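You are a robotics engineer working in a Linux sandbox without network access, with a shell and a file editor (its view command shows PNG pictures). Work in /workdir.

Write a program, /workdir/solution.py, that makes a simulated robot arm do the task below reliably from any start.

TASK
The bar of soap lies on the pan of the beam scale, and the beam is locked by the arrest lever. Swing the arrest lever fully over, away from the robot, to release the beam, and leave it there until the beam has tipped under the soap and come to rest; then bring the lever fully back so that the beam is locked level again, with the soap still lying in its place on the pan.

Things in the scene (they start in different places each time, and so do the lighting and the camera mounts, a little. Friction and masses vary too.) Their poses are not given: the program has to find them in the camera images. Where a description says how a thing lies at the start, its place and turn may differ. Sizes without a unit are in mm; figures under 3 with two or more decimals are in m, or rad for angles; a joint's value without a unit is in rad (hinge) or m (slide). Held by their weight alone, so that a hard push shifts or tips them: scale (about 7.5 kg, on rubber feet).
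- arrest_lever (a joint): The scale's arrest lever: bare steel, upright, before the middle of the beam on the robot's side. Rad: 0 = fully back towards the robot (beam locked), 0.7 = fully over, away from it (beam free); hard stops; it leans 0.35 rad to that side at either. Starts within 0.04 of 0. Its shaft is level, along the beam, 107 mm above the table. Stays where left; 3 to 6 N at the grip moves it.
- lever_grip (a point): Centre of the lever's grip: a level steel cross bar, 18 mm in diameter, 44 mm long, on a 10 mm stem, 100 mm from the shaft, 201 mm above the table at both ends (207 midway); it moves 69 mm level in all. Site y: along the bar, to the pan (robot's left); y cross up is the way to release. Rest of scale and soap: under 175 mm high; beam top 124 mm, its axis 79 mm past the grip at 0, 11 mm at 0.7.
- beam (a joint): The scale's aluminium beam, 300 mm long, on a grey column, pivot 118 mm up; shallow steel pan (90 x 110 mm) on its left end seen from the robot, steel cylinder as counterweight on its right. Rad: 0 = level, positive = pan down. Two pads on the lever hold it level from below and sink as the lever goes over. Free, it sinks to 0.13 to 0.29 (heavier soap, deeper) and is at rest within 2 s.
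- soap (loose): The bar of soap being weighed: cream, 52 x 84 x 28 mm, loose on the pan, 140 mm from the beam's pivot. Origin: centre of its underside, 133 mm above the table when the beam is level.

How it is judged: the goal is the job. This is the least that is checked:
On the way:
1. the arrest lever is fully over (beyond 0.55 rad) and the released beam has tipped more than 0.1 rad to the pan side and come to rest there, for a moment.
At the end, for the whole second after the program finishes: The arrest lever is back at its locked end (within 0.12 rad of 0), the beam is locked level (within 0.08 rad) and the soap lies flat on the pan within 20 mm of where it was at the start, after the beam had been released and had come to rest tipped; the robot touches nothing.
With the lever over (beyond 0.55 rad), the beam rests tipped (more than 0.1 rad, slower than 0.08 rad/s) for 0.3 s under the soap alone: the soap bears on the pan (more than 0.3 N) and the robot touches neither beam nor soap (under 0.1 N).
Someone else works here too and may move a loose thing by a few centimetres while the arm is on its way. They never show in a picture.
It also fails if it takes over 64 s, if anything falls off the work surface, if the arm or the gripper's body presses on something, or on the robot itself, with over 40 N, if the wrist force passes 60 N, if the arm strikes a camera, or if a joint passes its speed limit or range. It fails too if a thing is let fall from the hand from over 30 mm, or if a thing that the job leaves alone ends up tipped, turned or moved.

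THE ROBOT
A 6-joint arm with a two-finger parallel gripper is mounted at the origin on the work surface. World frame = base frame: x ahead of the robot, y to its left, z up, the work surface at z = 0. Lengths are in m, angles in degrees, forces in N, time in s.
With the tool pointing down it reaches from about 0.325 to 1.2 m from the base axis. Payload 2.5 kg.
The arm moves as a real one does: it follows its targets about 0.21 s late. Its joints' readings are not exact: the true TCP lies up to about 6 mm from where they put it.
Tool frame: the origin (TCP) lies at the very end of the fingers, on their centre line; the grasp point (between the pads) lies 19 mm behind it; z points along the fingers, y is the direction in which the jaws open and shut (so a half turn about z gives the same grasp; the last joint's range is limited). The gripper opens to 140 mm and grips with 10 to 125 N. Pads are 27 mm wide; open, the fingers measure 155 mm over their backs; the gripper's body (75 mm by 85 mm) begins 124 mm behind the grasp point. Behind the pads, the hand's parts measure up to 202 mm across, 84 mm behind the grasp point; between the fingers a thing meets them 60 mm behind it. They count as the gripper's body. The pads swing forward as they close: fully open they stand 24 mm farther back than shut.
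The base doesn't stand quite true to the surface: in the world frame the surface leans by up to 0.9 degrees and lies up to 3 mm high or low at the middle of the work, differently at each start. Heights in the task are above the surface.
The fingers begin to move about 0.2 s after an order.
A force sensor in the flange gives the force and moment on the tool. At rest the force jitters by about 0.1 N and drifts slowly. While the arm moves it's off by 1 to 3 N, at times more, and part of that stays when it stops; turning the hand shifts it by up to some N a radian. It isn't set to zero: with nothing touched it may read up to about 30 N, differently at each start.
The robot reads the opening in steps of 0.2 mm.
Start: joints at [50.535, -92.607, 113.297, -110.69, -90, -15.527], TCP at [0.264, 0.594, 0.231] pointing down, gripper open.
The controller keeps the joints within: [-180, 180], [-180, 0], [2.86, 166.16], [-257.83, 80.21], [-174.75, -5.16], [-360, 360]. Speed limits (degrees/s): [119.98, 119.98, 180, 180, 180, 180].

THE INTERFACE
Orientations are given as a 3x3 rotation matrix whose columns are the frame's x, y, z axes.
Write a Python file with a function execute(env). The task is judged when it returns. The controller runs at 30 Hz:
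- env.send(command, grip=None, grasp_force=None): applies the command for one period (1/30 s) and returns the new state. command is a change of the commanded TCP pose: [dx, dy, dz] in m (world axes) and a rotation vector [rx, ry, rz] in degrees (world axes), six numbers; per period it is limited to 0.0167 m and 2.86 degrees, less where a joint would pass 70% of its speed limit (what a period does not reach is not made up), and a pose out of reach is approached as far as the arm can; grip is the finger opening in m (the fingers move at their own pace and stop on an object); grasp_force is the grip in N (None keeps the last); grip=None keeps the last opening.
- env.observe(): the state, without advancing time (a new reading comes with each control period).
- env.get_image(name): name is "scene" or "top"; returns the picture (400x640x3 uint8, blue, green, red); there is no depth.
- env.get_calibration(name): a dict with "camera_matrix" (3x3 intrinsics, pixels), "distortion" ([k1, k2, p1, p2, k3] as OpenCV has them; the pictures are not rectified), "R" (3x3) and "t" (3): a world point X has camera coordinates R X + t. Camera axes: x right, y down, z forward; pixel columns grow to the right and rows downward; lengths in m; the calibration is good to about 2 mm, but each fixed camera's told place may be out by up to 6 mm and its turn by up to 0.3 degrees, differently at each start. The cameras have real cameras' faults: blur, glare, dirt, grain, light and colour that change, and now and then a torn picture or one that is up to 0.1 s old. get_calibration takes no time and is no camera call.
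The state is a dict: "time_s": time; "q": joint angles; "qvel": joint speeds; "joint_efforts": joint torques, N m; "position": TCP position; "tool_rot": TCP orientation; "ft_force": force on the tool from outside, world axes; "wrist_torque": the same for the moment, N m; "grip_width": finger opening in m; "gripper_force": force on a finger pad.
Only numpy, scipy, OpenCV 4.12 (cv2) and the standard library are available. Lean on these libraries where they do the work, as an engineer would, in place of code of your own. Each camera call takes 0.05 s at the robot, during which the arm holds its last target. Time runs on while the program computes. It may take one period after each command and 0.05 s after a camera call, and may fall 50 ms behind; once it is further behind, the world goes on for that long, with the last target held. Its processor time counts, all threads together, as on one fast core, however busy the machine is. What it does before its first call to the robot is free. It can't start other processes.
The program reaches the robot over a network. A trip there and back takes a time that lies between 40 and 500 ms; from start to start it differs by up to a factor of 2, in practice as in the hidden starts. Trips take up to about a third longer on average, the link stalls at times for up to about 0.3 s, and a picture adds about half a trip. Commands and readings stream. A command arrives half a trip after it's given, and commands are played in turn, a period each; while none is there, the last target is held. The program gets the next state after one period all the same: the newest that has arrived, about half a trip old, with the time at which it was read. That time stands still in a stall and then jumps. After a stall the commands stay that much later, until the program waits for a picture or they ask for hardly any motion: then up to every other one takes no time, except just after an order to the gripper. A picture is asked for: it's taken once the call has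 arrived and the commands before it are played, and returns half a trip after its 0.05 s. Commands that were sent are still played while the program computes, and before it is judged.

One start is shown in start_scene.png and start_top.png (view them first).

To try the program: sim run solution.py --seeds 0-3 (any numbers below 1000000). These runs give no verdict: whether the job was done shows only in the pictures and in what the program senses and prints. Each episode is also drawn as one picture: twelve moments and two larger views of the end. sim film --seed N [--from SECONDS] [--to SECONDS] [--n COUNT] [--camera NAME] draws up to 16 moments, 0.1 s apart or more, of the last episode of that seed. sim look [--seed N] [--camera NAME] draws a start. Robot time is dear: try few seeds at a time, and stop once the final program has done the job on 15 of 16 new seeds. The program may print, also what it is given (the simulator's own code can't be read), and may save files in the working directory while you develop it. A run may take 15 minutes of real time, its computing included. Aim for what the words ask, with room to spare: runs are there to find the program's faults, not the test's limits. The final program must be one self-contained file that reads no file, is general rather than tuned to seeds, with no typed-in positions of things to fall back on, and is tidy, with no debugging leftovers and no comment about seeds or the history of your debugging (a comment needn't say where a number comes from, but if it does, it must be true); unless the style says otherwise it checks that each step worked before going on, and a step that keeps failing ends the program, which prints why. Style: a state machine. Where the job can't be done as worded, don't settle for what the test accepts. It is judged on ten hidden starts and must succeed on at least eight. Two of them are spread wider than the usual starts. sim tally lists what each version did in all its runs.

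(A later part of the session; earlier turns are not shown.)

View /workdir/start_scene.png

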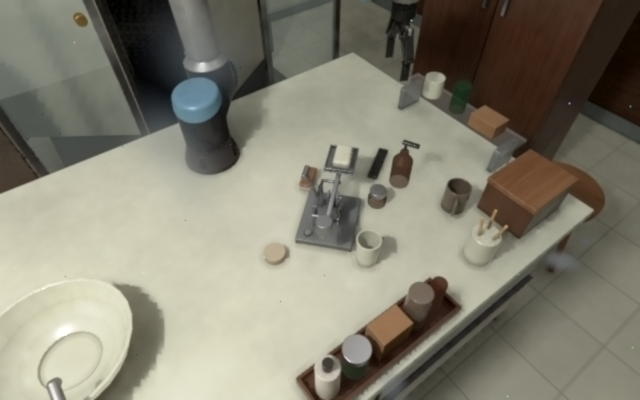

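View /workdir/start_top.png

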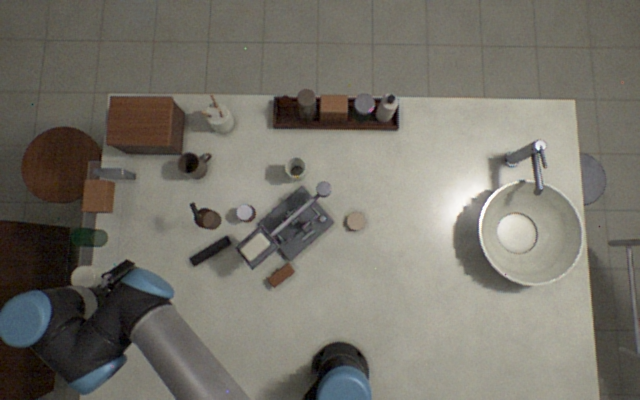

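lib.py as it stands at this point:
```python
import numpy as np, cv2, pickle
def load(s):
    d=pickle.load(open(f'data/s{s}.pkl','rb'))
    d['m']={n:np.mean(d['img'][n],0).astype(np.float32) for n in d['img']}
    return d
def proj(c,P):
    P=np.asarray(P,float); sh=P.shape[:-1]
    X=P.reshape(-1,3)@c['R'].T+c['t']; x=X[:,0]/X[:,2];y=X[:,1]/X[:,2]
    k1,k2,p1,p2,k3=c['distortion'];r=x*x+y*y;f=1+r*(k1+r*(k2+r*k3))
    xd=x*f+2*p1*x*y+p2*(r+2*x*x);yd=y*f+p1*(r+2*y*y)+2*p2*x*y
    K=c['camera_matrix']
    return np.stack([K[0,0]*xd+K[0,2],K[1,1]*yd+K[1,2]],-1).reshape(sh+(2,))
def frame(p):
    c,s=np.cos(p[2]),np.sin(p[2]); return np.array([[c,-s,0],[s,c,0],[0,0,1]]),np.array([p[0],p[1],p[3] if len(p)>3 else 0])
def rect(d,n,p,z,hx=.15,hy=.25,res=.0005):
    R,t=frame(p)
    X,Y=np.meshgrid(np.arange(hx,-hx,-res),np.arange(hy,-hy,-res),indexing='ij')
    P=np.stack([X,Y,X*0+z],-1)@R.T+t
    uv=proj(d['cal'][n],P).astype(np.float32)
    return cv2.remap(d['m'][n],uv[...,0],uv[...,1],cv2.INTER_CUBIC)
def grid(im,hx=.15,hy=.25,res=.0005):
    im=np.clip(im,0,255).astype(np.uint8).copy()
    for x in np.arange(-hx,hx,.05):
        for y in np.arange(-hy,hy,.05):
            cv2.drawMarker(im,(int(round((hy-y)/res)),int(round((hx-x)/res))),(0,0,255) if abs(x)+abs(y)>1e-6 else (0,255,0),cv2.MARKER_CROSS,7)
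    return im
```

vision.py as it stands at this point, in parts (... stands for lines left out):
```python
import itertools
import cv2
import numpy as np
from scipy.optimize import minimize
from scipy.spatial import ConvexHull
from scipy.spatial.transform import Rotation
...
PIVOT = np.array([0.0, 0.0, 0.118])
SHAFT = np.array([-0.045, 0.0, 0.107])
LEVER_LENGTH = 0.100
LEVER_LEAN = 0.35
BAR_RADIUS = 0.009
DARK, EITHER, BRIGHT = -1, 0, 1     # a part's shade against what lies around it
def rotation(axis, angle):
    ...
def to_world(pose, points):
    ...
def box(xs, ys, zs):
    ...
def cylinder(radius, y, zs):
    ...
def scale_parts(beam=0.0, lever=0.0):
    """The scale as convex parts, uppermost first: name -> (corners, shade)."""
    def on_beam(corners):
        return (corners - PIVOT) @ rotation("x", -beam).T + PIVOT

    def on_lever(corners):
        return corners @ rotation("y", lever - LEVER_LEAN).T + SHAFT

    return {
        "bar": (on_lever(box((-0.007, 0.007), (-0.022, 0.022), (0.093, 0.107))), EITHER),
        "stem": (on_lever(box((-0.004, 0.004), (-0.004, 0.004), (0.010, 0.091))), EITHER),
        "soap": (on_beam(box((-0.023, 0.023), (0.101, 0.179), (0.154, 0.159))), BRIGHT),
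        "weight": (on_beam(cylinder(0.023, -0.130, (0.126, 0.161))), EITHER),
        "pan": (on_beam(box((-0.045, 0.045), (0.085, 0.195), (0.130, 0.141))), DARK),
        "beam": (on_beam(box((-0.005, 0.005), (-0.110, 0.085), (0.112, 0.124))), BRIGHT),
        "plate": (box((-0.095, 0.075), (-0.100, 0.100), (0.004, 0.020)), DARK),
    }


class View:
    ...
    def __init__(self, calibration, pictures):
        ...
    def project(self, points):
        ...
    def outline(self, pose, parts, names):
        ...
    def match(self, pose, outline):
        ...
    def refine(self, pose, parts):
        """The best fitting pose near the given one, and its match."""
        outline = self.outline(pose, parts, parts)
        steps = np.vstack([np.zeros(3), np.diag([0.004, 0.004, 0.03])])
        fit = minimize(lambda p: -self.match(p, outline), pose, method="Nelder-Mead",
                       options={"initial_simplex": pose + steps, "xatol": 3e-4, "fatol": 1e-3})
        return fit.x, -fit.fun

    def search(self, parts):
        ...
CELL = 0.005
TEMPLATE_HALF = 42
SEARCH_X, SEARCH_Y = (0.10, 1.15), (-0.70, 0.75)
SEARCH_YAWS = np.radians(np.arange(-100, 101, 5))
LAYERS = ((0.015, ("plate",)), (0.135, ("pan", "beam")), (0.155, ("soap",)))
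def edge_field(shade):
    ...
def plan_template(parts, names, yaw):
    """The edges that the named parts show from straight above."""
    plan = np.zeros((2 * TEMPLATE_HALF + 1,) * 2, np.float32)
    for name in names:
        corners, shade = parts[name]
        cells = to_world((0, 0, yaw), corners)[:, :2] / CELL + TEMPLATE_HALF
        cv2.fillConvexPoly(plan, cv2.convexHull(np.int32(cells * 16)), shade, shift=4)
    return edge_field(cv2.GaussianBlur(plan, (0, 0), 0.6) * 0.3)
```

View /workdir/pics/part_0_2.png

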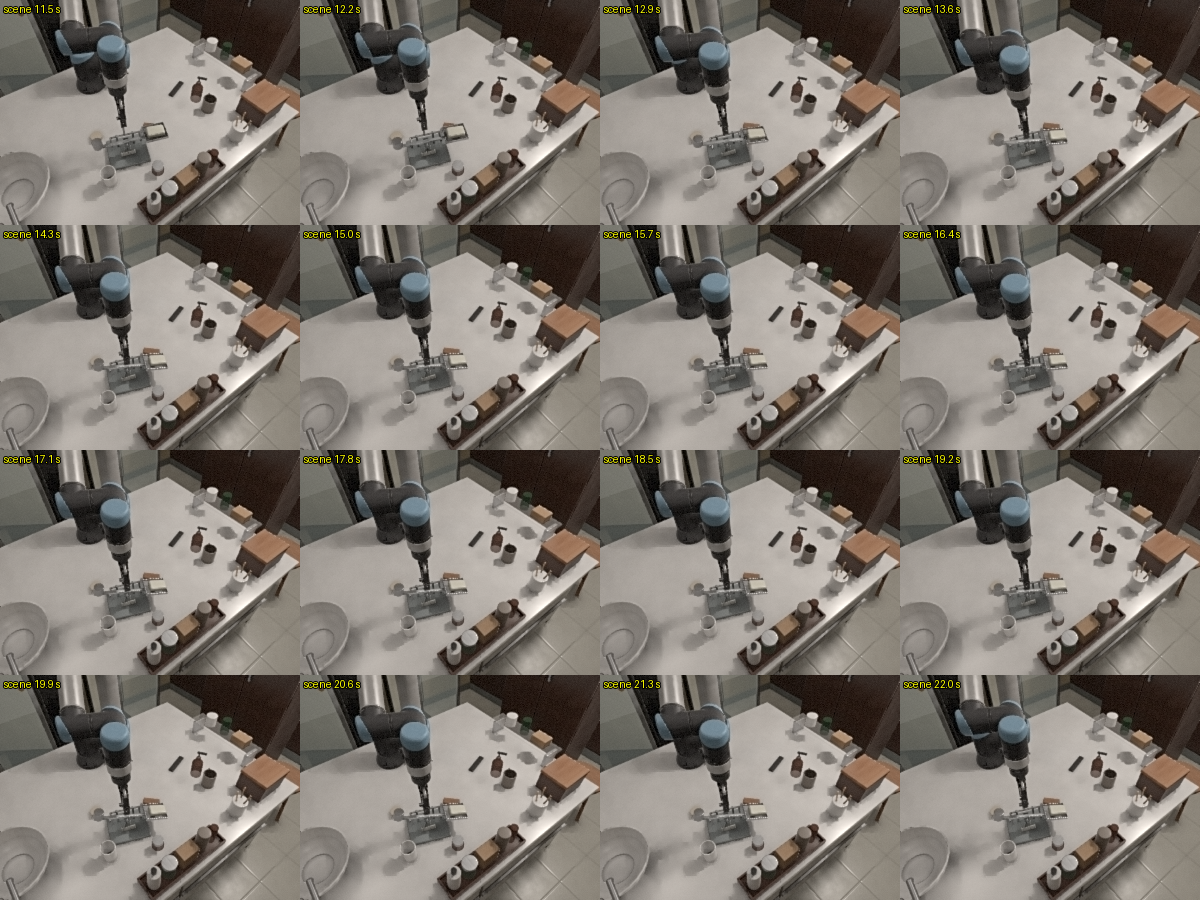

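```bash
cd /workdir; cat > solution.py <<'E'
"""Weigh the soap: swing the scale's arrest lever over, let the beam settle, lock it again.

The scale is found by fitting an outline model of it to both cameras' pictures. The
half-open fingers then straddle the lever's grip: one pushes it over, the other pulls it
back. The bar is never clamped, so it is free to follow its arc. Both hard stops are found
by feel; the beam and the soap are checked in the scene camera.
"""
import itertools
from collections import Counter, deque
from enum import Enum, auto

import cv2
import numpy as np
from scipy.optimize import minimize
from scipy.spatial import ConvexHull
from scipy.spatial.transform import Rotation

# Units are m, rad, N and s. The scale's frame has its origin on the table under the beam's
# pivot, x the way to release, y along the beam to the pan, z up. Its pose is (x, y, yaw).
PIVOT = np.array([0.0, 0.0, 0.118])
SHAFT = np.array([-0.045, 0.0, 0.107])
LEVER_LEAN = 0.35
GRIP_X = -0.078                 # the grip of the locked lever
GRIP_TRAVEL = 0.069
GRIP_DIAMETER = 0.018

# Vision
DARK, EITHER, BRIGHT = -1, 0, 1     # a part's shade against what lies around it
EDGE_CONTRAST = 0.06                # slope of log brightness per pixel that makes a clear edge
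SEARCH_X, SEARCH_Y = (0.05, 1.25), (-0.80, 0.80)
SEARCH_YAWS = np.radians(np.arange(-100, 101, 5))
SEARCH_LAYERS = ((0.015, ("plate",)), (0.135, ("pan", "beam")), (0.155, ("soap",)))
CELL = 0.005                        # grid of the search
TEMPLATE_CELLS = 42                 # from a template's middle to its border
GOOD_MATCH, POOR_MATCH = 0.45, 0.28
CAMERA_DISAGREEMENT = 0.025
DISTURBANCE_REACH, DISTURBANCE_TURN = 0.07, 0.3
MOVED = 0.006
BEAM_TIPPED, BEAM_LEVEL, BEAM_STILL = 0.10, 0.05, 0.025
SOAP_IN_PLACE = 0.020

# Motion
PERIOD = 1 / 30
OPENING, GRASP_FORCE = 0.066, 40.0
PLAY = OPENING - GRIP_DIAMETER      # of the grip between the fingers
TRAVEL_Z, HOVER_Z, WORK_Z = 0.300, 0.235, 0.181
TRAVEL_SPEED, TURN_SPEED = 0.20, 0.7
LIFT_SPEED, LOWER_SPEED, SWING_SPEED, CREEP_SPEED = 0.08, 0.025, 0.020, 0.002
ARRIVED = 0.002
STOP_EARLY, STOP_LATE = 0.008, 0.010    # where a stop may be felt, around its expected place
BACK_OFF = 0.006
BEAM_SETTLING = 2.0

# Forces
PAD_TOUCH, WRIST_TOUCH = 0.5, 4.5
STOP_FORCE, STOP_RISE, STOP_RISE_PERIODS = 8.0, 3.0, 25
BUMP_FORCE, JAM_FORCE = 8.0, 17.0

MAX_TRIES = 3
LAST_RETRY_TIME = 50.0


def rotation(axis, angle):
    return Rotation.from_euler(axis, angle).as_matrix()


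def to_world(pose, points):
    return np.asarray(points) @ rotation("z", pose[2]).T + [pose[0], pose[1], 0.0]


def grip_place(pose, z=0.0):
    return to_world(pose, [GRIP_X, 0.0, z])


def box(xs, ys, zs):
    return np.array(list(itertools.product(xs, ys, zs)))


def cylinder(radius, y, zs):
    turns = np.linspace(0, 2 * np.pi, 16, endpoint=False)
    return np.array([[radius * np.cos(a), y + radius * np.sin(a), z] for a in turns for z in zs])


def scale_parts(beam_angle=0.0):
    """The scale as convex parts, uppermost first: name -> (corners, shade)."""
    def on_beam(corners):
        return (corners - PIVOT) @ rotation("x", -beam_angle).T + PIVOT

    def on_lever(corners):
        return corners @ rotation("y", -LEVER_LEAN).T + SHAFT

    return {
        "grip": (on_lever(box((-0.007, 0.007), (-0.022, 0.022), (0.093, 0.107))), EITHER),
        "stem": (on_lever(box((-0.004, 0.004), (-0.004, 0.004), (0.010, 0.091))), EITHER),
        "soap": (on_beam(box((-0.023, 0.023), (0.101, 0.179), (0.154, 0.159))), BRIGHT),
        "weight": (on_beam(cylinder(0.023, -0.130, (0.126, 0.161))), EITHER),
        "pan": (on_beam(box((-0.045, 0.045), (0.086, 0.195), (0.129, 0.141))), DARK),
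        "beam": (on_beam(box((-0.005, 0.005), (-0.110, 0.085), (0.114, 0.124))), BRIGHT),
        "plate": (box((-0.095, 0.075), (-0.100, 0.100), (0.003, 0.019)), DARK),
    }


LOCKED_SCALE = scale_parts()


def edge_field(brightness):
    """The picture's gradient, saturated so that all clear edges count about the same."""
    slope = np.dstack([cv2.Sobel(brightness, cv2.CV_32F, 1, 0),
                       cv2.Sobel(brightness, cv2.CV_32F, 0, 1)]) / 8
    return slope / np.sqrt((slope ** 2).sum(axis=2, keepdims=True) + EDGE_CONTRAST ** 2)


def plan_template(names, yaw):
    """The edges that the named parts show from straight above."""
    plan = np.zeros((2 * TEMPLATE_CELLS + 1,) * 2, np.float32)
    for name in names:
        corners, shade = LOCKED_SCALE[name]
        cells = to_world((0, 0, yaw), corners)[:, :2] / CELL + TEMPLATE_CELLS
        cv2.fillConvexPoly(plan, cv2.convexHull(np.int32(cells * 16)), 0.3 * shade, shift=4)
    return edge_field(cv2.GaussianBlur(plan, (0, 0), 0.6))


class View:
    """What one camera sees, and the fits of the scale's model to it."""

    def __init__(self, calibration, pictures):
        self.calibration = {key: np.asarray(calibration[key], float)
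                            for key in ("R", "t", "camera_matrix", "distortion")}
        greys = [cv2.cvtColor(picture, cv2.COLOR_BGR2GRAY) for picture in pictures]
        grey = np.median(greys, axis=0).astype(np.float32)
        self.brightness = np.log(cv2.GaussianBlur(grey, (0, 0), 0.8) + 10.0)
        self.edges = edge_field(self.brightness)

    def project(self, points):
        cal = self.calibration
        pixels, _ = cv2.projectPoints(points.reshape(-1, 3), cv2.Rodrigues(cal["R"])[0], cal["t"],
                                      cal["camera_matrix"], cal["distortion"])
        return pixels.reshape(points.shape[:-1] + (2,))

    def outline(self, pose, parts=LOCKED_SCALE, names=tuple(LOCKED_SCALE)):
        """Visible points of the named parts' outlines, their inward normals and shades."""
        points, normals, shades, above = [], [], [], []
        for name, (corners, shade) in parts.items():
            hull = ConvexHull(self.project(to_world(pose, corners)))
            if name in names:
                for (i, j), side in zip(hull.simplices, hull.equations):
                    span = hull.points[j] - hull.points[i]
                    count = round(np.linalg.norm(span) / 2)
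                    along = (np.arange(count)[:, None] + 0.5) / max(count, 1)
                    for sides in above:
                        outside = (hull.points[i] + along * span) @ sides[:, :2].T + sides[:, 2]
                        along = along[outside.max(axis=1) > 0.5]
                    points.extend(corners[i] + along * (corners[j] - corners[i]))
                    normals.extend([-side[:2]] * len(along))
                    shades.extend([shade] * len(along))
            above.append(hull.equations)
        return np.array(points), np.array(normals), np.array(shades)

    def score(self, pixels, outline):
        """How well each row of an outline's pixels lies on the picture's edges, up to 1."""
        _, normals, shades = outline
        edges = cv2.remap(self.edges, pixels.astype(np.float32), None, cv2.INTER_LINEAR)
        across = np.einsum("rpk,pk->rp", edges, normals)
        return np.where(shades == EITHER, np.abs(across), across * shades).mean(axis=1)

    def match(self, pose, outline):
        return self.score(self.project(to_world(pose, outline[0]))[None], outline)[0]

    def best_shift(self, pose, outline, reach, step):
        """The best match of an outline shifted level by up to reach, and that shift."""
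        points = to_world(pose, outline[0])
        pixels = self.project(points)
        slopes = [(self.project(points + step * axis) - pixels) / step for axis in np.eye(3)[:2]]
        offsets = np.arange(-reach, reach + step / 2, step)
        shifts = np.array(list(itertools.product(offsets, offsets)))
        scores = self.score(pixels + np.tensordot(shifts, slopes, 1), outline)
        return scores.max(), shifts[scores.argmax()]

    def fit_near(self, pose, reach, turn):
        """The scale's best pose within a reach and a turn of the given one, and its match."""
        starts = []
        for yaw in pose[2] + np.linspace(-turn, turn, 2 * round(turn / 0.05) + 1):
            turned = np.array([*pose[:2], yaw])
            match, shift = self.best_shift(turned, self.outline(turned), reach, 0.004)
            starts.append((match, *(pose[:2] + shift), yaw))
        start = np.array(max(starts)[1:])
        outline = self.outline(start)
        simplex = start + np.vstack([np.zeros(3), np.diag([0.003, 0.003, 0.02])])
        fit = minimize(lambda p: -self.match(p, outline), start, method="Nelder-Mead",
                       options={"initial_simplex": simplex, "xatol": 3e-4, "fatol": 1e-3})
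        return fit.x, -fit.fun

    def search(self):
        """The scale's rough pose, from plan views of the whole work area at three heights."""
        xs, ys = np.arange(*SEARCH_X, CELL), np.arange(*SEARCH_Y, CELL)
        layers = []
        for height, names in SEARCH_LAYERS:
            grid = np.stack(np.meshgrid(xs[2::5], ys[2::5], [height]), axis=-1)[:, :, 0]
            pixels = cv2.resize(self.project(grid).astype(np.float32), None, fx=5, fy=5)
            plan = cv2.remap(self.brightness, pixels, None, cv2.INTER_LINEAR,
                             borderMode=cv2.BORDER_REPLICATE)
            layers.append((edge_field(cv2.GaussianBlur(plan, (0, 0), 0.8)), names))
        peaks = []
        for yaw in SEARCH_YAWS:
            scores = sum(cv2.matchTemplate(edges, plan_template(names, yaw), cv2.TM_CCORR)
                         for edges, names in layers)
            _, peak, _, (column, row) = cv2.minMaxLoc(scores)
            peaks.append((peak, xs[column + TEMPLATE_CELLS], ys[row + TEMPLATE_CELLS], yaw))
        return np.array(max(peaks)[1:])

    def beam_angle(self, pose):
        names = ("soap", "weight", "pan", "beam")
        return max(np.arange(-0.06, 0.36, 0.01),
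                   key=lambda angle: self.match(pose, self.outline(pose, scale_parts(angle), names)))

    def soap_offset(self, pose):
        """Where the soap lies on the level pan, from the pan's middle."""
        return self.best_shift(pose, self.outline(pose, names=("soap",)), 0.03, 0.001)[1]


class Arm:
    """The arm, with its commanded pose and the force on it since the last tare."""

    def __init__(self, env):
        self.env = env
        self.state = env.observe()
        self.target = np.array(self.state["position"], float)
        self.attitude = Rotation.from_matrix(self.state["tool_rot"])
        self.readings = deque([self.state["ft_force"]], maxlen=3)
        self.bias = np.array(self.state["ft_force"], float)

    @property
    def position(self):
        return np.asarray(self.state["position"])

    @property
    def force(self):
        return np.median(self.readings, axis=0) - self.bias

    def step(self, shift=(0, 0, 0), turn=(0, 0, 0)):
        self.state = self.env.send([*shift, *np.degrees(turn)], grip=OPENING, grasp_force=GRASP_FORCE)
        self.target = self.target + shift
        self.attitude = Rotation.from_rotvec(turn) * self.attitude
        self.readings.append(self.state["ft_force"])

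    def wait(self, seconds, until=lambda: False):
        """Hold the target. True if the condition ended the wait."""
        for _ in range(round(seconds / PERIOD)):
            self.step()
            if until():
                return True
        return False

    def tare(self):
        self.wait(0.2)
        self.bias = np.median(self.readings, axis=0)

    def arrived(self):
        return np.linalg.norm(self.position - self.target) < ARRIVED

    def settle(self):
        """Wait for the arm to catch up with its target. True if it did."""
        return self.wait(2.0, self.arrived)

    def move(self, goal, speed, attitude=None):
        """Move through free space in a straight line, easing in and out."""
        shift = goal - self.target
        turn = np.zeros(3) if attitude is None else (attitude * self.attitude.inv()).as_rotvec()
        seconds = max(np.linalg.norm(shift) / speed, np.linalg.norm(turn) / TURN_SPEED, 0.3)
        phase = np.linspace(0, 1, round(seconds / PERIOD) + 1)
        for share in np.diff(phase ** 2 * (3 - 2 * phase)):
            self.step(share * shift, share * turn)

    def move_to_height(self, z):
        self.move(np.array([*self.target[:2], z]), LIFT_SPEED)

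    def feel(self, shift, speed, until):
        """Move at a steady speed. True if the condition ended the move."""
        periods = int(np.ceil(np.linalg.norm(shift) / (speed * PERIOD)))
        for _ in range(periods):
            self.step(shift / periods)
            if until():
                return True
        return False


class State(Enum):
    LOCATE = auto()
    APPROACH = auto()
    STRADDLE = auto()
    TOUCH = auto()
    RELEASE = auto()
    WEIGH = auto()
    LOCK = auto()
    WITHDRAW = auto()
    INSPECT = auto()
    DONE = auto()


class StepFailed(Exception):
    """A state's check failed; the job may go on from the state `resume`."""

    def __init__(self, reason, resume):
        super().__init__(reason)
        self.resume = resume


class Weighing:
    """The job. Each state is a method that acts, checks, and returns the next state."""

    def __init__(self, env):
        self.env = env
        self.arm = Arm(env)
        self.pose = None            # the scale's pose, from both cameras
        self.scene_pose = None      # the same as the scene camera sees it
        self.beam_zero = None       # the scene camera's reading of the locked beam
        self.soap_start = None
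        self.last_free = None       # the hand's places along the stroke just before and
        self.first_touch = None     # just after it met the grip
        self.lever_off_stop = False

    def run(self):
        state, failures = State.LOCATE, Counter()
        while state is not State.DONE:
            try:
                state = getattr(self, state.name.lower())()
            except StepFailed as failure:
                failures[state] += 1
                print(f"{state.name} failed: {failure}")
                if failures[state] >= MAX_TRIES or self.arm.state["time_s"] > LAST_RETRY_TIME:
                    print(f"Giving up in {state.name}: {failure}")
                    self.leave(state)
                    return
                state = failure.resume
        print("Done: the soap was weighed and the beam is locked again.")

    def leave(self, failed_state):
        """After giving up, lock the beam if that has not been tried, and clear the scale."""
        if self.lever_off_stop and failed_state is not State.LOCK:
            try:
                self.lock()
            except StepFailed as failure:
                print(f"The beam may be left unlocked: {failure}")
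        self.arm.move_to_height(TRAVEL_Z)
        self.arm.settle()

    # States

    def locate(self):
        top, scene = self.look("top", 3), self.look("scene", 3)
        for view in (top, scene):
            rough = view.search()
            top_pose, top_match = top.fit_near(rough, 0.02, 0.1)
            scene_pose, scene_match = scene.fit_near(rough, 0.02, 0.1)
            gap = np.linalg.norm(grip_place(top_pose) - grip_place(scene_pose))
            worse, better = sorted((top_match, scene_match))
            if better > GOOD_MATCH and worse > POOR_MATCH and gap < CAMERA_DISAGREEMENT:
                self.pose = np.average([top_pose, scene_pose], axis=0, weights=[top_match, scene_match])
                self.remember_scene(scene, scene_pose)
                print(f"Scale at {self.pose.round(3)}, matches {top_match:.2f} and {scene_match:.2f}")
                return State.APPROACH
        raise StepFailed("the cameras do not agree on where the scale is", State.LOCATE)

    def approach(self):
        down = np.array([0.0, 0.0, -1.0])
        attitude = Rotation.from_matrix(np.column_stack([np.cross(self.axis, down), self.axis, down]))
        self.arm.move_to_height(TRAVEL_Z)
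        self.arm.move(grip_place(self.pose, TRAVEL_Z), TRAVEL_SPEED, attitude)
        self.arm.move_to_height(HOVER_Z)
        if not self.arm.settle():
            self.arm = Arm(self.env)
            raise StepFailed("the hand did not arrive above the lever", State.APPROACH)
        if abs(self.arm.state["grip_width"] - OPENING) > ARRIVED:
            raise StepFailed("the fingers did not take their opening", State.APPROACH)
        self.check_scale_in_place()
        return State.STRADDLE

    def straddle(self):
        def bumped():
            return np.linalg.norm(self.arm.force) > BUMP_FORCE

        self.arm.tare()
        descent = np.array([0.0, 0.0, WORK_Z - HOVER_Z])
        if self.arm.feel(descent, LOWER_SPEED, bumped) or self.arm.wait(0.6, bumped):
            self.arm.move(self.arm.target - descent, TRAVEL_SPEED)
            raise StepFailed("a finger met something on the way down", State.APPROACH)
        self.check_scale_in_place()
        return State.TOUCH

    def touch(self):
        def touched():
            if self.arm.state["gripper_force"] > PAD_TOUCH or self.resistance(+1) > WRIST_TOUCH:
                return True
            self.last_free = self.along(self.arm.position)
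            return False

        self.arm.tare()
        self.last_free = self.along(self.arm.position)
        if not (self.arm.feel(PLAY * self.axis, SWING_SPEED, touched) or self.arm.wait(1.0, touched)):
            raise StepFailed("the finger did not meet the lever's grip", State.APPROACH)
        self.first_touch = self.along(self.arm.position)
        self.lever_off_stop = True
        return State.RELEASE

    def release(self):
        stop = self.swing_to_stop(+1, self.last_free + GRIP_TRAVEL - STOP_EARLY - 0.002,
                                  self.first_touch + GRIP_TRAVEL + STOP_LATE, State.RELEASE)
        print(f"Lever at its far stop after {1000 * (stop - self.first_touch):.0f} mm")
        self.arm.wait(BEAM_SETTLING)
        return State.WEIGH

    def weigh(self):
        before = self.beam_angle()
        self.arm.wait(0.6)
        after = self.beam_angle()
        if min(before, after) < BEAM_TIPPED:
            raise StepFailed(f"the beam is not tipped ({min(before, after):.2f} rad)", State.WEIGH)
        if abs(after - before) > BEAM_STILL:
            raise StepFailed(f"the beam still moves ({before:.2f} to {after:.2f} rad)", State.WEIGH)
        print(f"Beam at rest at {after:.2f} rad")
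        self.arm.tare()
        return State.LOCK

    def lock(self):
        stop = self.swing_to_stop(-1, self.first_touch - PLAY + STOP_EARLY - 0.002,
                                  self.last_free - PLAY - STOP_LATE, State.LOCK)
        self.lever_off_stop = False
        print(f"Lever at its near stop, {1000 * (stop + PLAY - self.first_touch):+.0f} mm from its start")
        return State.WITHDRAW

    def withdraw(self):
        self.arm.move(self.shifted_to(self.first_touch - PLAY / 2), LIFT_SPEED)
        self.arm.move_to_height(TRAVEL_Z)
        if not self.arm.settle():
            raise StepFailed("the hand did not get clear of the lever", State.WITHDRAW)
        return State.INSPECT

    def inspect(self):
        scene = self.look("scene", 3)
        angle = scene.beam_angle(self.scene_pose) - self.beam_zero
        slide = np.linalg.norm(scene.soap_offset(self.scene_pose) - self.soap_start)
        if abs(angle) > BEAM_LEVEL:
            raise StepFailed(f"the beam is not level ({angle:.2f} rad)", State.INSPECT)
        if slide > SOAP_IN_PLACE:
            raise StepFailed(f"the soap has moved by {1000 * slide:.0f} mm", State.INSPECT)
        print(f"Beam level at {angle:.2f} rad, soap {1000 * slide:.0f} mm from its start")
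        return State.DONE

    # Looking

    def look(self, camera, count=1):
        return View(self.env.get_calibration(camera), [self.env.get_image(camera) for _ in range(count)])

    def remember_scene(self, scene, scene_pose):
        self.scene_pose = scene_pose
        self.beam_zero = scene.beam_angle(scene_pose)
        self.soap_start = scene.soap_offset(scene_pose)

    def beam_angle(self):
        return self.look("scene").beam_angle(self.scene_pose) - self.beam_zero

    def check_scale_in_place(self):
        """Fail if the scale has been moved, after taking over its new pose.

        The arm hides it from the top camera by now. One picture can show that all is
        well; a change is believed only from three.
        """
        for count in (1, 3):
            scene = self.look("scene", count)
            pose, match = scene.fit_near(self.scene_pose, DISTURBANCE_REACH, DISTURBANCE_TURN)
            shift = np.linalg.norm(grip_place(pose) - grip_place(self.scene_pose))
            if shift < MOVED:
                return
        if match < POOR_MATCH:
            raise StepFailed("the scale is no longer seen", State.APPROACH)
        self.pose = self.pose + pose - self.scene_pose
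        self.remember_scene(scene, pose)
        raise StepFailed(f"the scale has been moved by {1000 * shift:.0f} mm", State.APPROACH)

    # Working the lever

    @property
    def axis(self):
        """The direction of the stroke that releases the beam."""
        return rotation("z", self.pose[2])[:, 0]

    def along(self, point):
        return point @ self.axis

    def shifted_to(self, place):
        """The hand's target, moved along the stroke to the given place."""
        return self.arm.target + (place - self.along(self.arm.target)) * self.axis

    def resistance(self, direction):
        return -direction * self.along(self.arm.force)

    def swing_to_stop(self, direction, earliest, latest, resume):
        """Swing the lever until its hard stop is felt, ease off, and return the stop's place.

        The arm is stiff and answers late, so it only creeps where the stop may be.
        """
        recent = deque(maxlen=STOP_RISE_PERIODS)

        def jammed():
            return self.resistance(direction) > JAM_FORCE

        def at_stop():
            force = self.resistance(direction)
            recent.append(force)
            return jammed() or (force > STOP_FORCE and force - min(recent) > STOP_RISE)

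        def go(place, speed, until):
            return self.arm.feel(self.shifted_to(place) - self.arm.target, speed, until)

        blocked = go(earliest, SWING_SPEED, jammed)
        found = not blocked and go(latest, CREEP_SPEED, at_stop)
        place = self.along(self.arm.position)
        self.arm.feel(self.shifted_to(place - direction * BACK_OFF) - self.arm.target,
                      LIFT_SPEED, lambda: False)
        if blocked or direction * (place - earliest) < -ARRIVED:
            raise StepFailed("the lever stuck short of its stop", resume)
        if not found:
            raise StepFailed("the lever's stop was not felt", resume)
        return place


def execute(env):
    cv2.setNumThreads(1)
    Weighing(env).run()
E
cat > devtail.py <<'E'

_execute=execute
def execute(env):
    import pickle,hashlib
    log=[];imgs=[]
    class W:
        def send(s,c,**k):
            st=env.send(c,**k);log.append((np.array(c),st));return st
        def observe(s):return env.observe()
        def get_calibration(s,n):return env.get_calibration(n)
        def get_image(s,n):
            i=env.get_image(n);imgs.append((n,len(log),i));return i
    cal={n:env.get_calibration(n) for n in('scene','top')}
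    h=hashlib.md5(np.array(cal['top']['t']).tobytes()).hexdigest()[:6];print(h)
    cv2.setNumThreads(1);w=Weighing(W())
    try:w.run()
    finally:
        if w.first_touch is not None:print('touch err',round(1000*(w.first_touch-w.along(grip_place(w.pose))-PLAY/2),1),'bracket',round(1000*(w.first_touch-w.last_free),1))
        pickle.dump(dict(log=log,imgs=imgs,cal=cal,pose=w.pose,sp=w.scene_pose),open(f'runs/{h}.pkl','wb'))
E
mkdir -p runs; cat > off.py <<'E'
import time
from solution import *
from lib import load
cv2.setNumThreads(1)
for s in range(8):
    d=load(s);t=time.process_time();V={n:View(d['cal'][n],d['img'][n][:3]) for n in d['cal']}
    r=V['top'].search();a=V['top'].fit_near(r,.02,.1);b=V['scene'].fit_near(r,.02,.1);t1=time.process_time()
    c=V['scene'].fit_near(b[0]+[.04,-.03,.15],.07,.3);t2=time.process_time()
    print(s,a[0].round(3),round(a[1],2),round(b[1],2),((b[0]-a[0])*[1e3,1e3,57]).round(1),((c[0]-b[0])*[1e3,1e3,57]).round(1),V['scene'].beam_angle(b[0]).round(2),V['scene'].soap_offset(b[0]).round(3),round(t1-t,2),round(t2-t1,2),V['scene'].search().round(2))
E
python3 off.py
```

```text
0 [ 0.553  0.036 -0.45 ] 0.56 0.56 [-16.6   1.   -0. ] [0. 0. 0.] 0.0 [0.004 0.005] 1.04 1.96 [0.96 0.16 0.09]
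1 [0.496 0.236 0.543] 0.74 0.71 [ 7.6 -9.8  0.2] [-0.2  0.3 -0.1] 0.01 [-0.004  0.003] 1.03 1.64 [0.5  0.23 0.52]
2 [ 0.588 -0.09  -0.369] 0.79 0.69 [-5.5  3.2  0.3] [ 0.1 -0.1 -0. ] 0.0 [0.002 0.   ] 1.05 2.05 [ 0.59 -0.09 -0.35]
3 [ 0.592 -0.091  0.266] 0.67 0.65 [ 3.5  1.1 -0.1] [ 0.  -0.2 -0. ] 0.0 [-0.002 -0.002] 1.06 1.91 [ 0.6  -0.09  0.26]
4 [ 0.555 -0.062 -0.697] 0.75 0.67 [-4.1  3.1 -0.2] [ 0.1  0.1 -0. ] 0.0 [ 0.    -0.002] 1.03 1.68 [ 0.56 -0.06 -0.61]
5 [ 0.55   0.175 -0.016] 0.74 0.63 [-0.3 -3.4 -0.2] [0. 0. 0.] 0.01 [-0.002 -0.002] 0.69 1.38 [0.96 0.15 0.09]
6 [ 0.549 -0.159 -0.162] 0.71 0.71 [ 0.8  2.7 -0.3] [-0.1 -0.1  0. ] 0.01 [0.004 0.002] 0.7 1.5 [ 0.55 -0.15 -0.17]
7 [0.586 0.129 0.092] 0.74 0.69 [-3.1  5.8 -0.5] [ 0.1  0.1 -0.1] -0.01 [0.    0.003] 1.0 1.59 [0.58 0.14 0.09]
```

```bash
cd /workdir; python3 - <<'E'
s=open('solution.py').read()
def R(a,b):
    global s
    assert s.count(a)==1,a
    s=s.replace(a,b)
R("(0.05, 1.25), (-0.80, 0.80)","(0.10, 1.10), (-0.75, 0.75)")
R("CAMERA_DISAGREEMENT = 0.025","CAMERA_DISAGREEMENT = 0.032")
R("LAST_RETRY_TIME = 50.0","LAST_RETRY_TIME = 46.0")
R('''        The arm hides it from the top camera by now. One picture can show that all is
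        well; a change is believed only from three.
        """
        for count in (1, 3):
            scene = self.look("scene", count)
            pose, match = scene.fit_near(self.scene_pose, DISTURBANCE_REACH, DISTURBANCE_TURN)
''','''        The arm hides it from the top camera by now. A quick look can show that all is
        well; a change is believed only from three pictures and a full fit.
        """
        for count, turn, needed in ((1, 0.0, GOOD_MATCH), (3, DISTURBANCE_TURN, POOR_MATCH)):
            scene = self.look("scene", count)
            pose, match = scene.fit_near(self.scene_pose, DISTURBANCE_REACH, turn)
''')
R("            if shift < MOVED:\n","            if shift < MOVED and match >= needed:\n")
R('''        across = np.einsum("rpk,pk->rp", edges, normals)
        return np.where(shades == EITHER, np.abs(across), across * shades).mean(axis=1)''','''        across = edges[..., 0] * normals[:, 0] + edges[..., 1] * normals[:, 1]
        return (across @ shades + np.abs(across) @ (shades == EITHER)) / len(shades)''')
R("np.array(normals), np.array(shades)","np.float32(normals), np.float32(shades)")
R("STOP_EARLY, STOP_LATE = 0.008, 0.010    # where a stop may be felt, around its expected place","FAR_STOP_EARLY, NEAR_STOP_EARLY, STOP_LATE = 0.010, 0.006, 0.010    # around a stop's expected place")
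R("GRIP_TRAVEL - STOP_EARLY - 0.002","GRIP_TRAVEL - FAR_STOP_EARLY")
R("PLAY + STOP_EARLY - 0.002","PLAY + NEAR_STOP_EARLY")
open('solution.py','w').write(s)
E
python3 off.py; cat solution.py devtail.py > dev.py; sim run dev.py --seeds 0-3
```

```text
0 [ 0.553  0.036 -0.45 ] 0.56 0.56 [-16.6   1.   -0. ] [0. 0. 0.] 0.0 [0.004 0.005] 0.58 0.92 [ 0.55  0.02 -0.35]
1 [0.496 0.236 0.543] 0.74 0.71 [ 7.6 -9.8  0.2] [-0.2  0.3 -0.1] 0.01 [-0.004  0.003] 0.74 0.81 [0.51 0.23 0.52]
2 [ 0.588 -0.09  -0.369] 0.79 0.69 [-5.5  3.2  0.3] [ 0.1 -0.1 -0. ] 0.0 [0.002 0.   ] 0.76 1.03 [ 0.59 -0.09 -0.35]
3 [ 0.592 -0.091  0.266] 0.67 0.65 [ 3.5  1.1 -0.1] [ 0.  -0.2 -0. ] 0.0 [-0.002 -0.002] 0.78 1.17 [ 0.6  -0.09  0.26]
4 [ 0.555 -0.062 -0.697] 0.75 0.67 [-4.1  3.1 -0.2] [ 0.1  0.1 -0. ] 0.0 [ 0.    -0.002] 0.88 1.4 [ 0.56 -0.06 -0.61]
5 [ 0.55   0.175 -0.016] 0.74 0.63 [-0.3 -3.4 -0.2] [0. 0. 0.] 0.01 [-0.002 -0.002] 0.81 1.05 [0.56 0.17 0.  ]
6 [ 0.549 -0.159 -0.162] 0.71 0.71 [ 0.8  2.7 -0.3] [-0.1 -0.1  0. ] 0.01 [0.004 0.002] 0.96 1.01 [ 0.56 -0.15 -0.17]
7 [0.586 0.129 0.092] 0.74 0.69 [-3.1  5.8 -0.5] [ 0.1  0.1 -0.1] -0.01 [0.    0.003] 0.79 1.02 [0.59 0.14 0.09]
seed 0: ran (43.08 s, 0.92 s of it while the program computed)
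  peaks (forces smoothed over 0.04 s; joint_speed as a share of its limit): {'wrist_N': 11.97, 'joint_speed': 0.31}
  printed:
    7f56e3
    Scale at [ 0.545  0.037 -0.451], matches 0.56 and 0.57
    Lever at its far stop after 66 mm
    Beam at rest at 0.22 rad
    Lever at its near stop, -2 mm from its start
    INSPECT failed: the soap has moved by 22 mm
    INSPECT failed: the soap has moved by 22 mm
    INSPECT failed: the soap has moved by 22 mm
    Giving up in INSPECT: the soap has moved by 22 mm
    touch err 1.1 bracket 0.7
seed 1: ran (38.83 s, 0.88 s of it while the program computed)
  peaks (forces smoothed over 0.04 s; joint_speed as a share of its limit): {'wrist_N': 13.68, 'joint_speed': 0.39}
  printed:
    88227e
    Scale at [0.5   0.232 0.544], matches 0.74 and 0.71
    Lever at its far stop after 68 mm
    Beam at rest at 0.20 rad
    Lever at its near stop, -1 mm from its start
    Beam level at -0.01 rad, soap 2 mm from its start
    Done: the soap was weighed and the beam is locked again.
    touch err -3.3 bracket 0.6
seed 2: ran (41.96 s, 0.8 s of it while the program computed)
  peaks (forces smoothed over 0.04 s; joint_speed as a share of its limit): {'wrist_N': 17.71, 'joint_speed': 0.32}
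  printed:
    a0f4c4
    Scale at [ 0.586 -0.088 -0.366], matches 0.78 and 0.69
    Lever at its far stop after 68 mm
    Beam at rest at 0.27 rad
    Lever at its near stop, -2 mm from its start
    Beam level at -0.01 rad, soap 6 mm from its start
    Done: the soap was weighed and the beam is locked again.
    touch err -6.5 bracket 0.7
seed 3: ran (39.88 s, 0.81 s of it while the program computed)
  peaks (forces smoothed over 0.04 s; joint_speed as a share of its limit): {'wrist_N': 16.57, 'joint_speed': 0.33}
  printed:
    5ab9ea
    Scale at [ 0.594 -0.09   0.264], matches 0.67 and 0.65
    Lever at its far stop after 68 mm
    Beam at rest at 0.25 rad
    Lever at its near stop, -1 mm from its start
    Beam level at -0.01 rad, soap 12 mm from its start
    Done: the soap was weighed and the beam is locked again.
    touch err -4.9 bracket 1.0
seed 0 drawn, picture: /workdir/pics/film_14_0.png
seed 1 drawn, picture: /workdir/pics/film_14_1.png
seed 2 drawn, picture: /workdir/pics/film_14_2.png
seed 3 drawn, picture: /workdir/pics/film_14_3.png
4 run
```

```bash
cd /workdir; cat > sv.py <<'E'
import sys,pickle
from solution import *
T=[]
for h in sys.argv[1:]:
    d=pickle.load(open(f'runs/{h}.pkl','rb'));sc=[i for i in d['imgs'] if i[0]=='scene'];r=[]
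    for g in (sc[:3],sc[4:5],sc[5:6],sc[6:7],sc[-3:]):
        v=View(d['cal']['scene'],[i[2] for i in g]);a=v.beam_angle(d['sp']);print(h,g[0][1],round(a,2),v.best_shift(d['sp'],v.outline(d['sp'],scale_parts(a),('soap',)),.03,.001))
        u,w=v.project(to_world(d['sp'],[[0,.14,.135]]))[0].astype(int)
        r.append(cv2.resize(np.median([i[2] for i in g],0).astype(np.uint8)[w-30:w+30,u-30:u+30],None,fx=6,fy=6,interpolation=cv2.INTER_CUBIC))
    T.append(np.hstack(r))
cv2.imwrite('z.png',np.vstack(T))
E
python3 sv.py 7f56e3 5ab9ea a0f4c4
```

View /workdir/z.png

```text
7f56e3 0 0.0 (np.float32(0.6931314), array([0.004, 0.005]))
7f56e3 239 0.0 (np.float32(0.6809885), array([0.005, 0.005]))
7f56e3 580 0.22 (np.float32(0.6264141), array([-0.009, -0.014]))
7f56e3 598 0.22 (np.float32(0.6262475), array([0.011, 0.013]))
7f56e3 963 -0.01 (np.float32(0.6332915), array([-0.004, -0.016]))
5ab9ea 0 0.0 (np.float32(0.8761764), array([-0.002, -0.002]))
5ab9ea 265 0.0 (np.float32(0.8696119), array([-0.001, -0.002]))
5ab9ea 632 0.25 (np.float32(0.74786556), array([-0.002,  0.006]))
5ab9ea 650 0.25 (np.float32(0.74909806), array([-0.002,  0.006]))
5ab9ea 1008 -0.01 (np.float32(0.7672579), array([-0.004,  0.009]))
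a0f4c4 0 0.0 (np.float32(0.91372377), array([2.00000000e-03, 2.77555756e-17]))
a0f4c4 260 0.0 (np.float32(0.9143789), array([2.00000000e-03, 2.77555756e-17]))
a0f4c4 614 0.27 (np.float32(0.79154676), array([0.005, 0.007]))
a0f4c4 632 0.27 (np.float32(0.794006), array([0.005, 0.006]))
a0f4c4 1014 -0.01 (np.float32(0.8284859), array([0.003, 0.006]))
```

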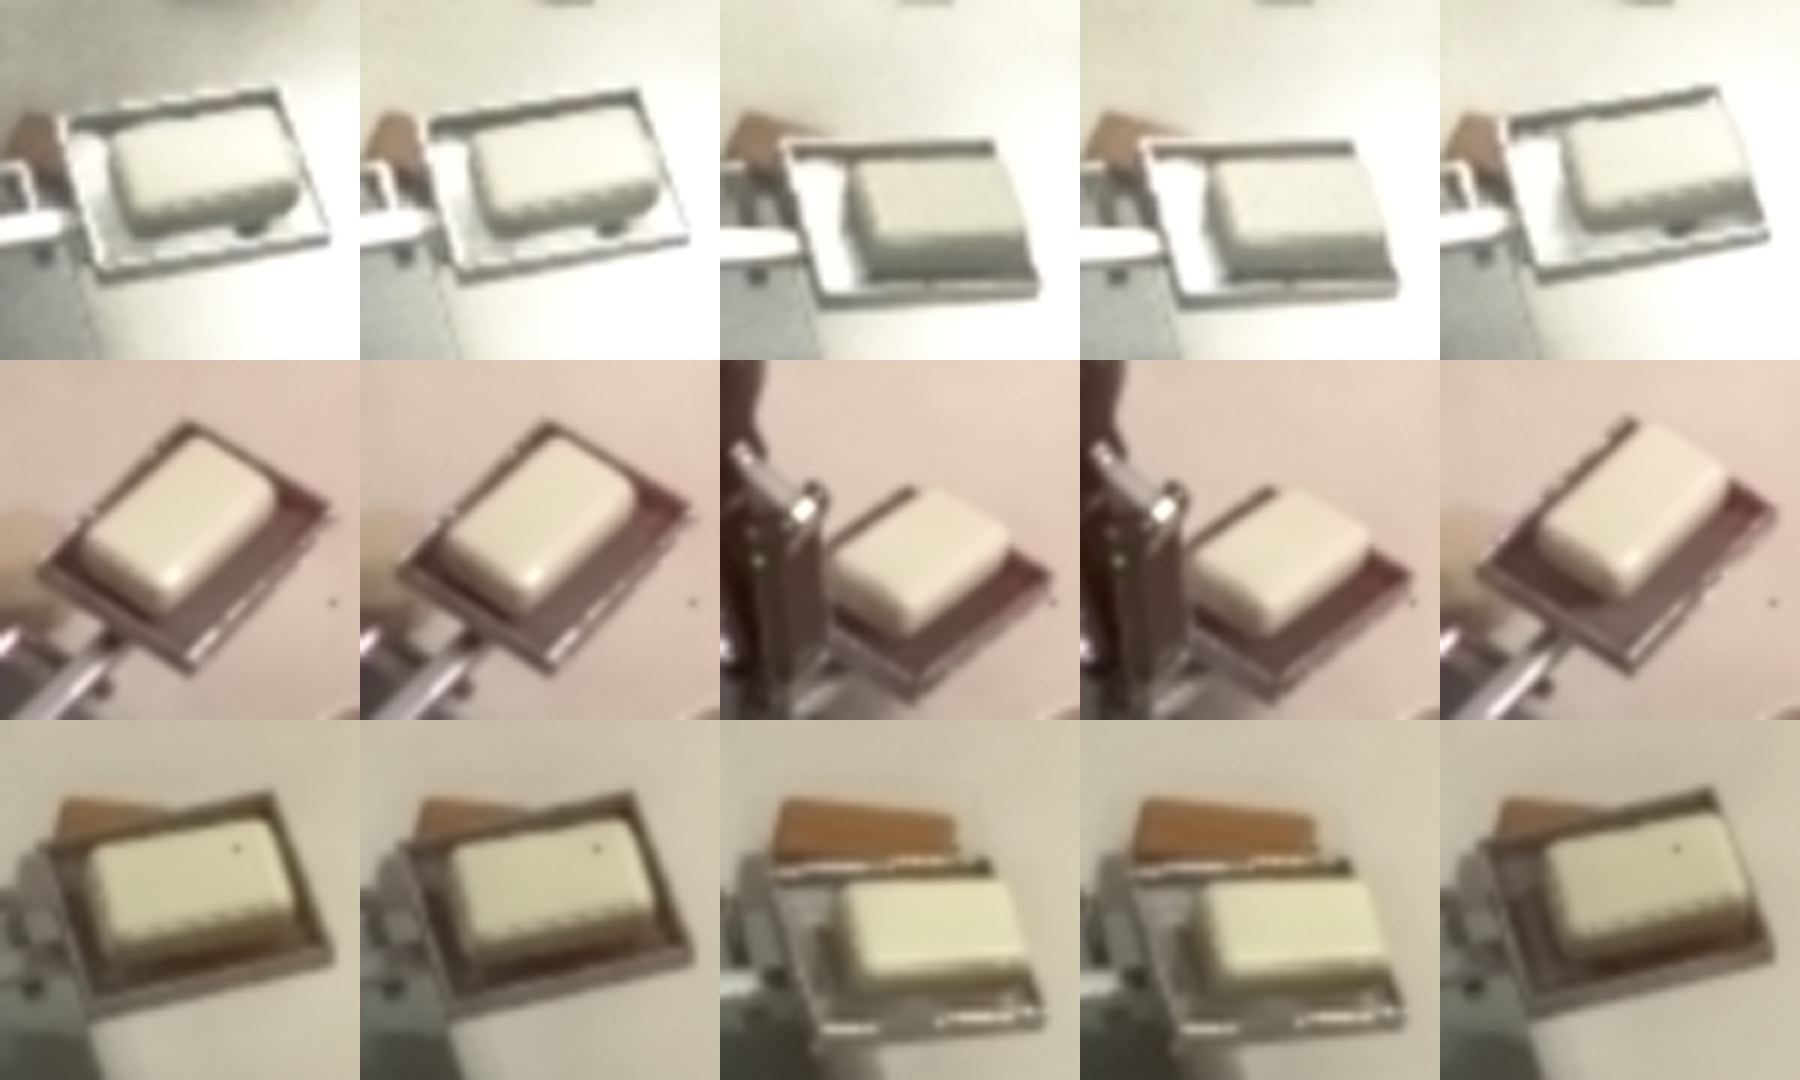

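```bash
cd /workdir; python3 - <<'E'
s=open('solution.py').read()
def R(a,b):
    global s
    assert s.count(a)==1,a
    s=s.replace(a,b)
R("by feel; the beam and the soap are checked in the scene camera.","by feel; the beam is checked with the scene camera and the soap with the top camera.")
R('''        return self.best_shift(pose, self.outline(pose, names=("soap",)), 0.03, 0.001)[1]''','''        _, shift = self.best_shift(pose, self.outline(pose, names=("soap",)), 0.03, 0.001)
        return shift @ rotation("z", pose[2])[:2, :2]''')
R('''from the pan's middle."""''','''from the pan's middle, in the scale's frame."""''')
R('''        self.pose = None            # the''','''        self.home = np.array([*self.arm.target[:2], TRAVEL_Z])
        self.home_attitude = self.arm.attitude
        self.pose = None            # the''')
R('''                self.remember_scene(scene, scene_pose)
''','''                self.scene_pose = scene_pose
                self.beam_zero = scene.beam_angle(scene_pose)
                self.soap_start = top.soap_offset(top_pose)
''')
R('''    def remember_scene(self, scene, scene_pose):
        self.scene_pose = scene_pose
        self.beam_zero = scene.beam_angle(scene_pose)
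        self.soap_start = scene.soap_offset(scene_pose)

''','')
R("        self.remember_scene(scene, pose)\n","        self.scene_pose = pose\n")
R('''        self.arm.move_to_height(TRAVEL_Z)
        if not self.arm.settle():
            raise StepFailed("the hand did not get clear of the lever", State.WITHDRAW)
''','''        self.arm.move_to_height(TRAVEL_Z)
        self.arm.move(self.home, TRAVEL_SPEED, self.home_attitude)
        if not self.arm.settle():
            raise StepFailed("the hand did not get back to its start", State.INSPECT)
''')
R('''        scene = self.look("scene", 3)
        angle = scene.beam_angle(self.scene_pose) - self.beam_zero
        slide = np.linalg.norm(scene.soap_offset(self.scene_pose) - self.soap_start)
''','''        angle = self.beam_angle()
        top = self.look("top")
        top_pose, _ = top.fit_near(self.pose, 0.02, 0.0)
        slide = np.linalg.norm(top.soap_offset(top_pose) - self.soap_start)
''')
R("TRAVEL_SPEED, TURN_SPEED = 0.20, 0.7","TRAVEL_SPEED, TURN_SPEED = 0.22, 0.7")
open('solution.py','w').write(s)
E
cat solution.py devtail.py > dev.py
(cat solution.py; cat <<'E'
_loc=Weighing.locate
def loc(self):
    r=_loc(self);d=np.array([.03,-.035,.12]);self.pose=self.pose+d;self.scene_pose=self.scene_pose+d;return r
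Weighing.locate=loc
E
cat devtail.py) > dev_moved.py; sim run dev_moved.py --seeds 0;  sim run dev.py --seeds 4-7
```

```text
seed 0: ran (46.37 s, 0.92 s of it while the program computed)
  peaks (forces smoothed over 0.04 s; joint_speed as a share of its limit): {'wrist_N': 11.44, 'joint_speed': 0.34}
  printed:
    7f56e3
    Scale at [ 0.545  0.037 -0.451], matches 0.56 and 0.57
    APPROACH failed: the scale has been moved by 50 mm
    Lever at its far stop after 66 mm
    Beam at rest at 0.22 rad
    Lever at its near stop, -1 mm from its start
    Beam level at -0.01 rad, soap 4 mm from its start
    Done: the soap was weighed and the beam is locked again.
    touch err 0.5 bracket 0.5
seed 0 drawn, picture: /workdir/pics/film_15_0.png
1 run
seed 4: ran (41.81 s, 0.78 s of it while the program computed)
  peaks (forces smoothed over 0.04 s; joint_speed as a share of its limit): {'wrist_N': 13.2, 'joint_speed': 0.35}
  printed:
    f7a34f
    Scale at [ 0.553 -0.061 -0.699], matches 0.75 and 0.67
    Lever at its far stop after 66 mm
    Beam at rest at 0.23 rad
    Lever at its near stop, -1 mm from its start
    Beam level at 0.00 rad, soap 8 mm from its start
    Done: the soap was weighed and the beam is locked again.
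    touch err 2.8 bracket 0.8
seed 5: ran (39.94 s, 0.83 s of it while the program computed)
  peaks (forces smoothed over 0.04 s; joint_speed as a share of its limit): {'wrist_N': 14.41, 'joint_speed': 0.31}
  printed:
    da34e4
    Scale at [ 0.55   0.174 -0.018], matches 0.74 and 0.63
    Lever at its far stop after 65 mm
    Beam at rest at 0.15 rad
    Lever at its near stop, -4 mm from its start
    Beam level at -0.02 rad, soap 1 mm from its start
    Done: the soap was weighed and the beam is locked again.
    touch err -0.4 bracket 1.0
seed 6: ran (43.99 s, 0.89 s of it while the program computed)
  peaks (forces smoothed over 0.04 s; joint_speed as a share of its limit): {'wrist_N': 13.26, 'joint_speed': 0.39}
  printed:
    1753df
    Scale at [ 0.55  -0.157 -0.166], matches 0.71 and 0.71
    Lever at its far stop after 66 mm
    Beam at rest at 0.18 rad
    Lever at its near stop, -1 mm from its start
    Beam level at 0.00 rad, soap 0 mm from its start
    Done: the soap was weighed and the beam is locked again.
    touch err -2.2 bracket 0.4
seed 7: ran (41.47 s, 0.78 s of it while the program computed)
  peaks (forces smoothed over 0.04 s; joint_speed as a share of its limit): {'wrist_N': 13.47, 'joint_speed': 0.31}
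  printed:
    505fd8
    Scale at [0.584 0.132 0.088], matches 0.74 and 0.69
    Lever at its far stop after 67 mm
    Beam at rest at 0.18 rad
    Lever at its near stop, -0 mm from its start
    Beam level at 0.00 rad, soap 1 mm from its start
    Done: the soap was weighed and the beam is locked again.
    touch err -2.8 bracket 1.3
seed 4 drawn, picture: /workdir/pics/film_19_4.png
seed 5 drawn, picture: /workdir/pics/film_19_5.png
seed 6 drawn, picture: /workdir/pics/film_19_6.png
seed 7 drawn, picture: /workdir/pics/film_19_7.png
4 run
```

```bash
cd /workdir; python3 - <<'E'
s=open('solution.py').read()
def R(a,b):
    global s
    assert s.count(a)==1,a
    s=s.replace(a,b)
R("FAR_STOP_EARLY, NEAR_STOP_EARLY, STOP_LATE = 0.010, 0.006, 0.010    # around a stop's expected place","FAR_STOP_EARLY, NEAR_STOP_EARLY = 0.010, 0.006  # creeping starts this far before a stop is due\nSTOP_LATE = 0.010                               # and ends this far after")
R('''        self.arm.feel(self.shifted_to(place - direction * BACK_OFF) - self.arm.target,
                      LIFT_SPEED, lambda: False)
''','''        go(place - direction * BACK_OFF, LIFT_SPEED, lambda: False)
''')
R("        self.soap_start = None\n","        self.soap_start = None      # the soap's place on the pan\n")
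open('solution.py','w').write(s)
E
sim run solution.py --seeds 100-107
```

```text
seed 100: ran (39.83 s, 0.69 s of it while the program computed)
  peaks (forces smoothed over 0.04 s; joint_speed as a share of its limit): {'wrist_N': 15.1, 'joint_speed': 0.33}
  printed:
    Scale at [ 0.502  0.151 -0.077], matches 0.74 and 0.68
    Lever at its far stop after 68 mm
    Beam at rest at 0.26 rad
    Lever at its near stop, -1 mm from its start
    Beam level at -0.01 rad, soap 3 mm from its start
    Done: the soap was weighed and the beam is locked again.
seed 101: ran (43.46 s, 0.84 s of it while the program computed)
  peaks (forces smoothed over 0.04 s; joint_speed as a share of its limit): {'wrist_N': 16.28, 'joint_speed': 0.37}
  printed:
    Scale at [ 0.585 -0.163 -0.275], matches 0.70 and 0.59
    Lever at its far stop after 67 mm
    Beam at rest at 0.20 rad
    Lever at its near stop, -3 mm from its start
    Beam level at -0.01 rad, soap 7 mm from its start
    Done: the soap was weighed and the beam is locked again.
seed 102: ran (40.9 s, 0.73 s of it while the program computed)
  peaks (forces smoothed over 0.04 s; joint_speed as a share of its limit): {'wrist_N': 15.87, 'joint_speed': 0.32}
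  printed:
    Scale at [ 0.542  0.138 -0.108], matches 0.66 and 0.66
    Lever at its far stop after 66 mm
    Beam at rest at 0.22 rad
    Lever at its near stop, -3 mm from its start
    Beam level at -0.01 rad, soap 7 mm from its start
    Done: the soap was weighed and the beam is locked again.
seed 103: ran (44.95 s, 0.68 s of it while the program computed)
  peaks (forces smoothed over 0.04 s; joint_speed as a share of its limit): {'wrist_N': 17.94, 'joint_speed': 0.38}
  printed:
    Scale at [ 0.568 -0.111 -0.06 ], matches 0.76 and 0.66
    Lever at its far stop after 66 mm
    Beam at rest at 0.19 rad
    Lever at its near stop, -4 mm from its start
    Beam level at -0.02 rad, soap 0 mm from its start
    Done: the soap was weighed and the beam is locked again.
seed 104: ran (40.22 s, 0.75 s of it while the program computed)
  peaks (forces smoothed over 0.04 s; joint_speed as a share of its limit): {'wrist_N': 14.73, 'joint_speed': 0.34}
  printed:
    Scale at [ 0.486  0.116 -0.455], matches 0.75 and 0.64
    Lever at its far stop after 65 mm
    Beam at rest at 0.20 rad
    Lever at its near stop, -4 mm from its start
    Beam level at -0.02 rad, soap 1 mm from its start
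    Done: the soap was weighed and the beam is locked again.
seed 105: ran (41.51 s, 0.71 s of it while the program computed)
  peaks (forces smoothed over 0.04 s; joint_speed as a share of its limit): {'wrist_N': 12.54, 'joint_speed': 0.36}
  printed:
    Scale at [0.489 0.106 0.08 ], matches 0.64 and 0.70
    Lever at its far stop after 66 mm
    Beam at rest at 0.19 rad
    Lever at its near stop, -1 mm from its start
    Beam level at 0.00 rad, soap 3 mm from its start
    Done: the soap was weighed and the beam is locked again.
seed 106: ran (43.73 s, 0.75 s of it while the program computed)
  peaks (forces smoothed over 0.04 s; joint_speed as a share of its limit): {'wrist_N': 17.96, 'joint_speed': 0.32}
  printed:
    Scale at [0.577 0.125 0.046], matches 0.69 and 0.70
    Lever at its far stop after 66 mm
    Beam at rest at 0.25 rad
    Lever at its near stop, -3 mm from its start
    Beam level at -0.01 rad, soap 19 mm from its start
    Done: the soap was weighed and the beam is locked again.
seed 107: ran (42.72 s, 0.78 s of it while the program computed)
  peaks (forces smoothed over 0.04 s; joint_speed as a share of its limit): {'wrist_N': 14.48, 'joint_speed': 0.36}
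  printed:
    Scale at [ 0.57  -0.017  0.036], matches 0.62 and 0.64
    Lever at its far stop after 67 mm
    Beam at rest at 0.21 rad
    Lever at its near stop, -1 mm from its start
    Beam level at -0.01 rad, soap 9 mm from its start
    Done: the soap was weighed and the beam is locked again.
seed 100 drawn, picture: /workdir/pics/film_27_100.png
seed 101 drawn, picture: /workdir/pics/film_27_101.png
seed 102 drawn, picture: /workdir/pics/film_27_102.png
seed 103 drawn, picture: /workdir/pics/film_27_103.png
seed 104 drawn, picture: /workdir/pics/film_27_104.png
seed 105 drawn, picture: /workdir/pics/film_27_105.png
seed 106 drawn, picture: /workdir/pics/film_27_106.png
seed 107 drawn, picture: /workdir/pics/film_27_107.png
8 run
```

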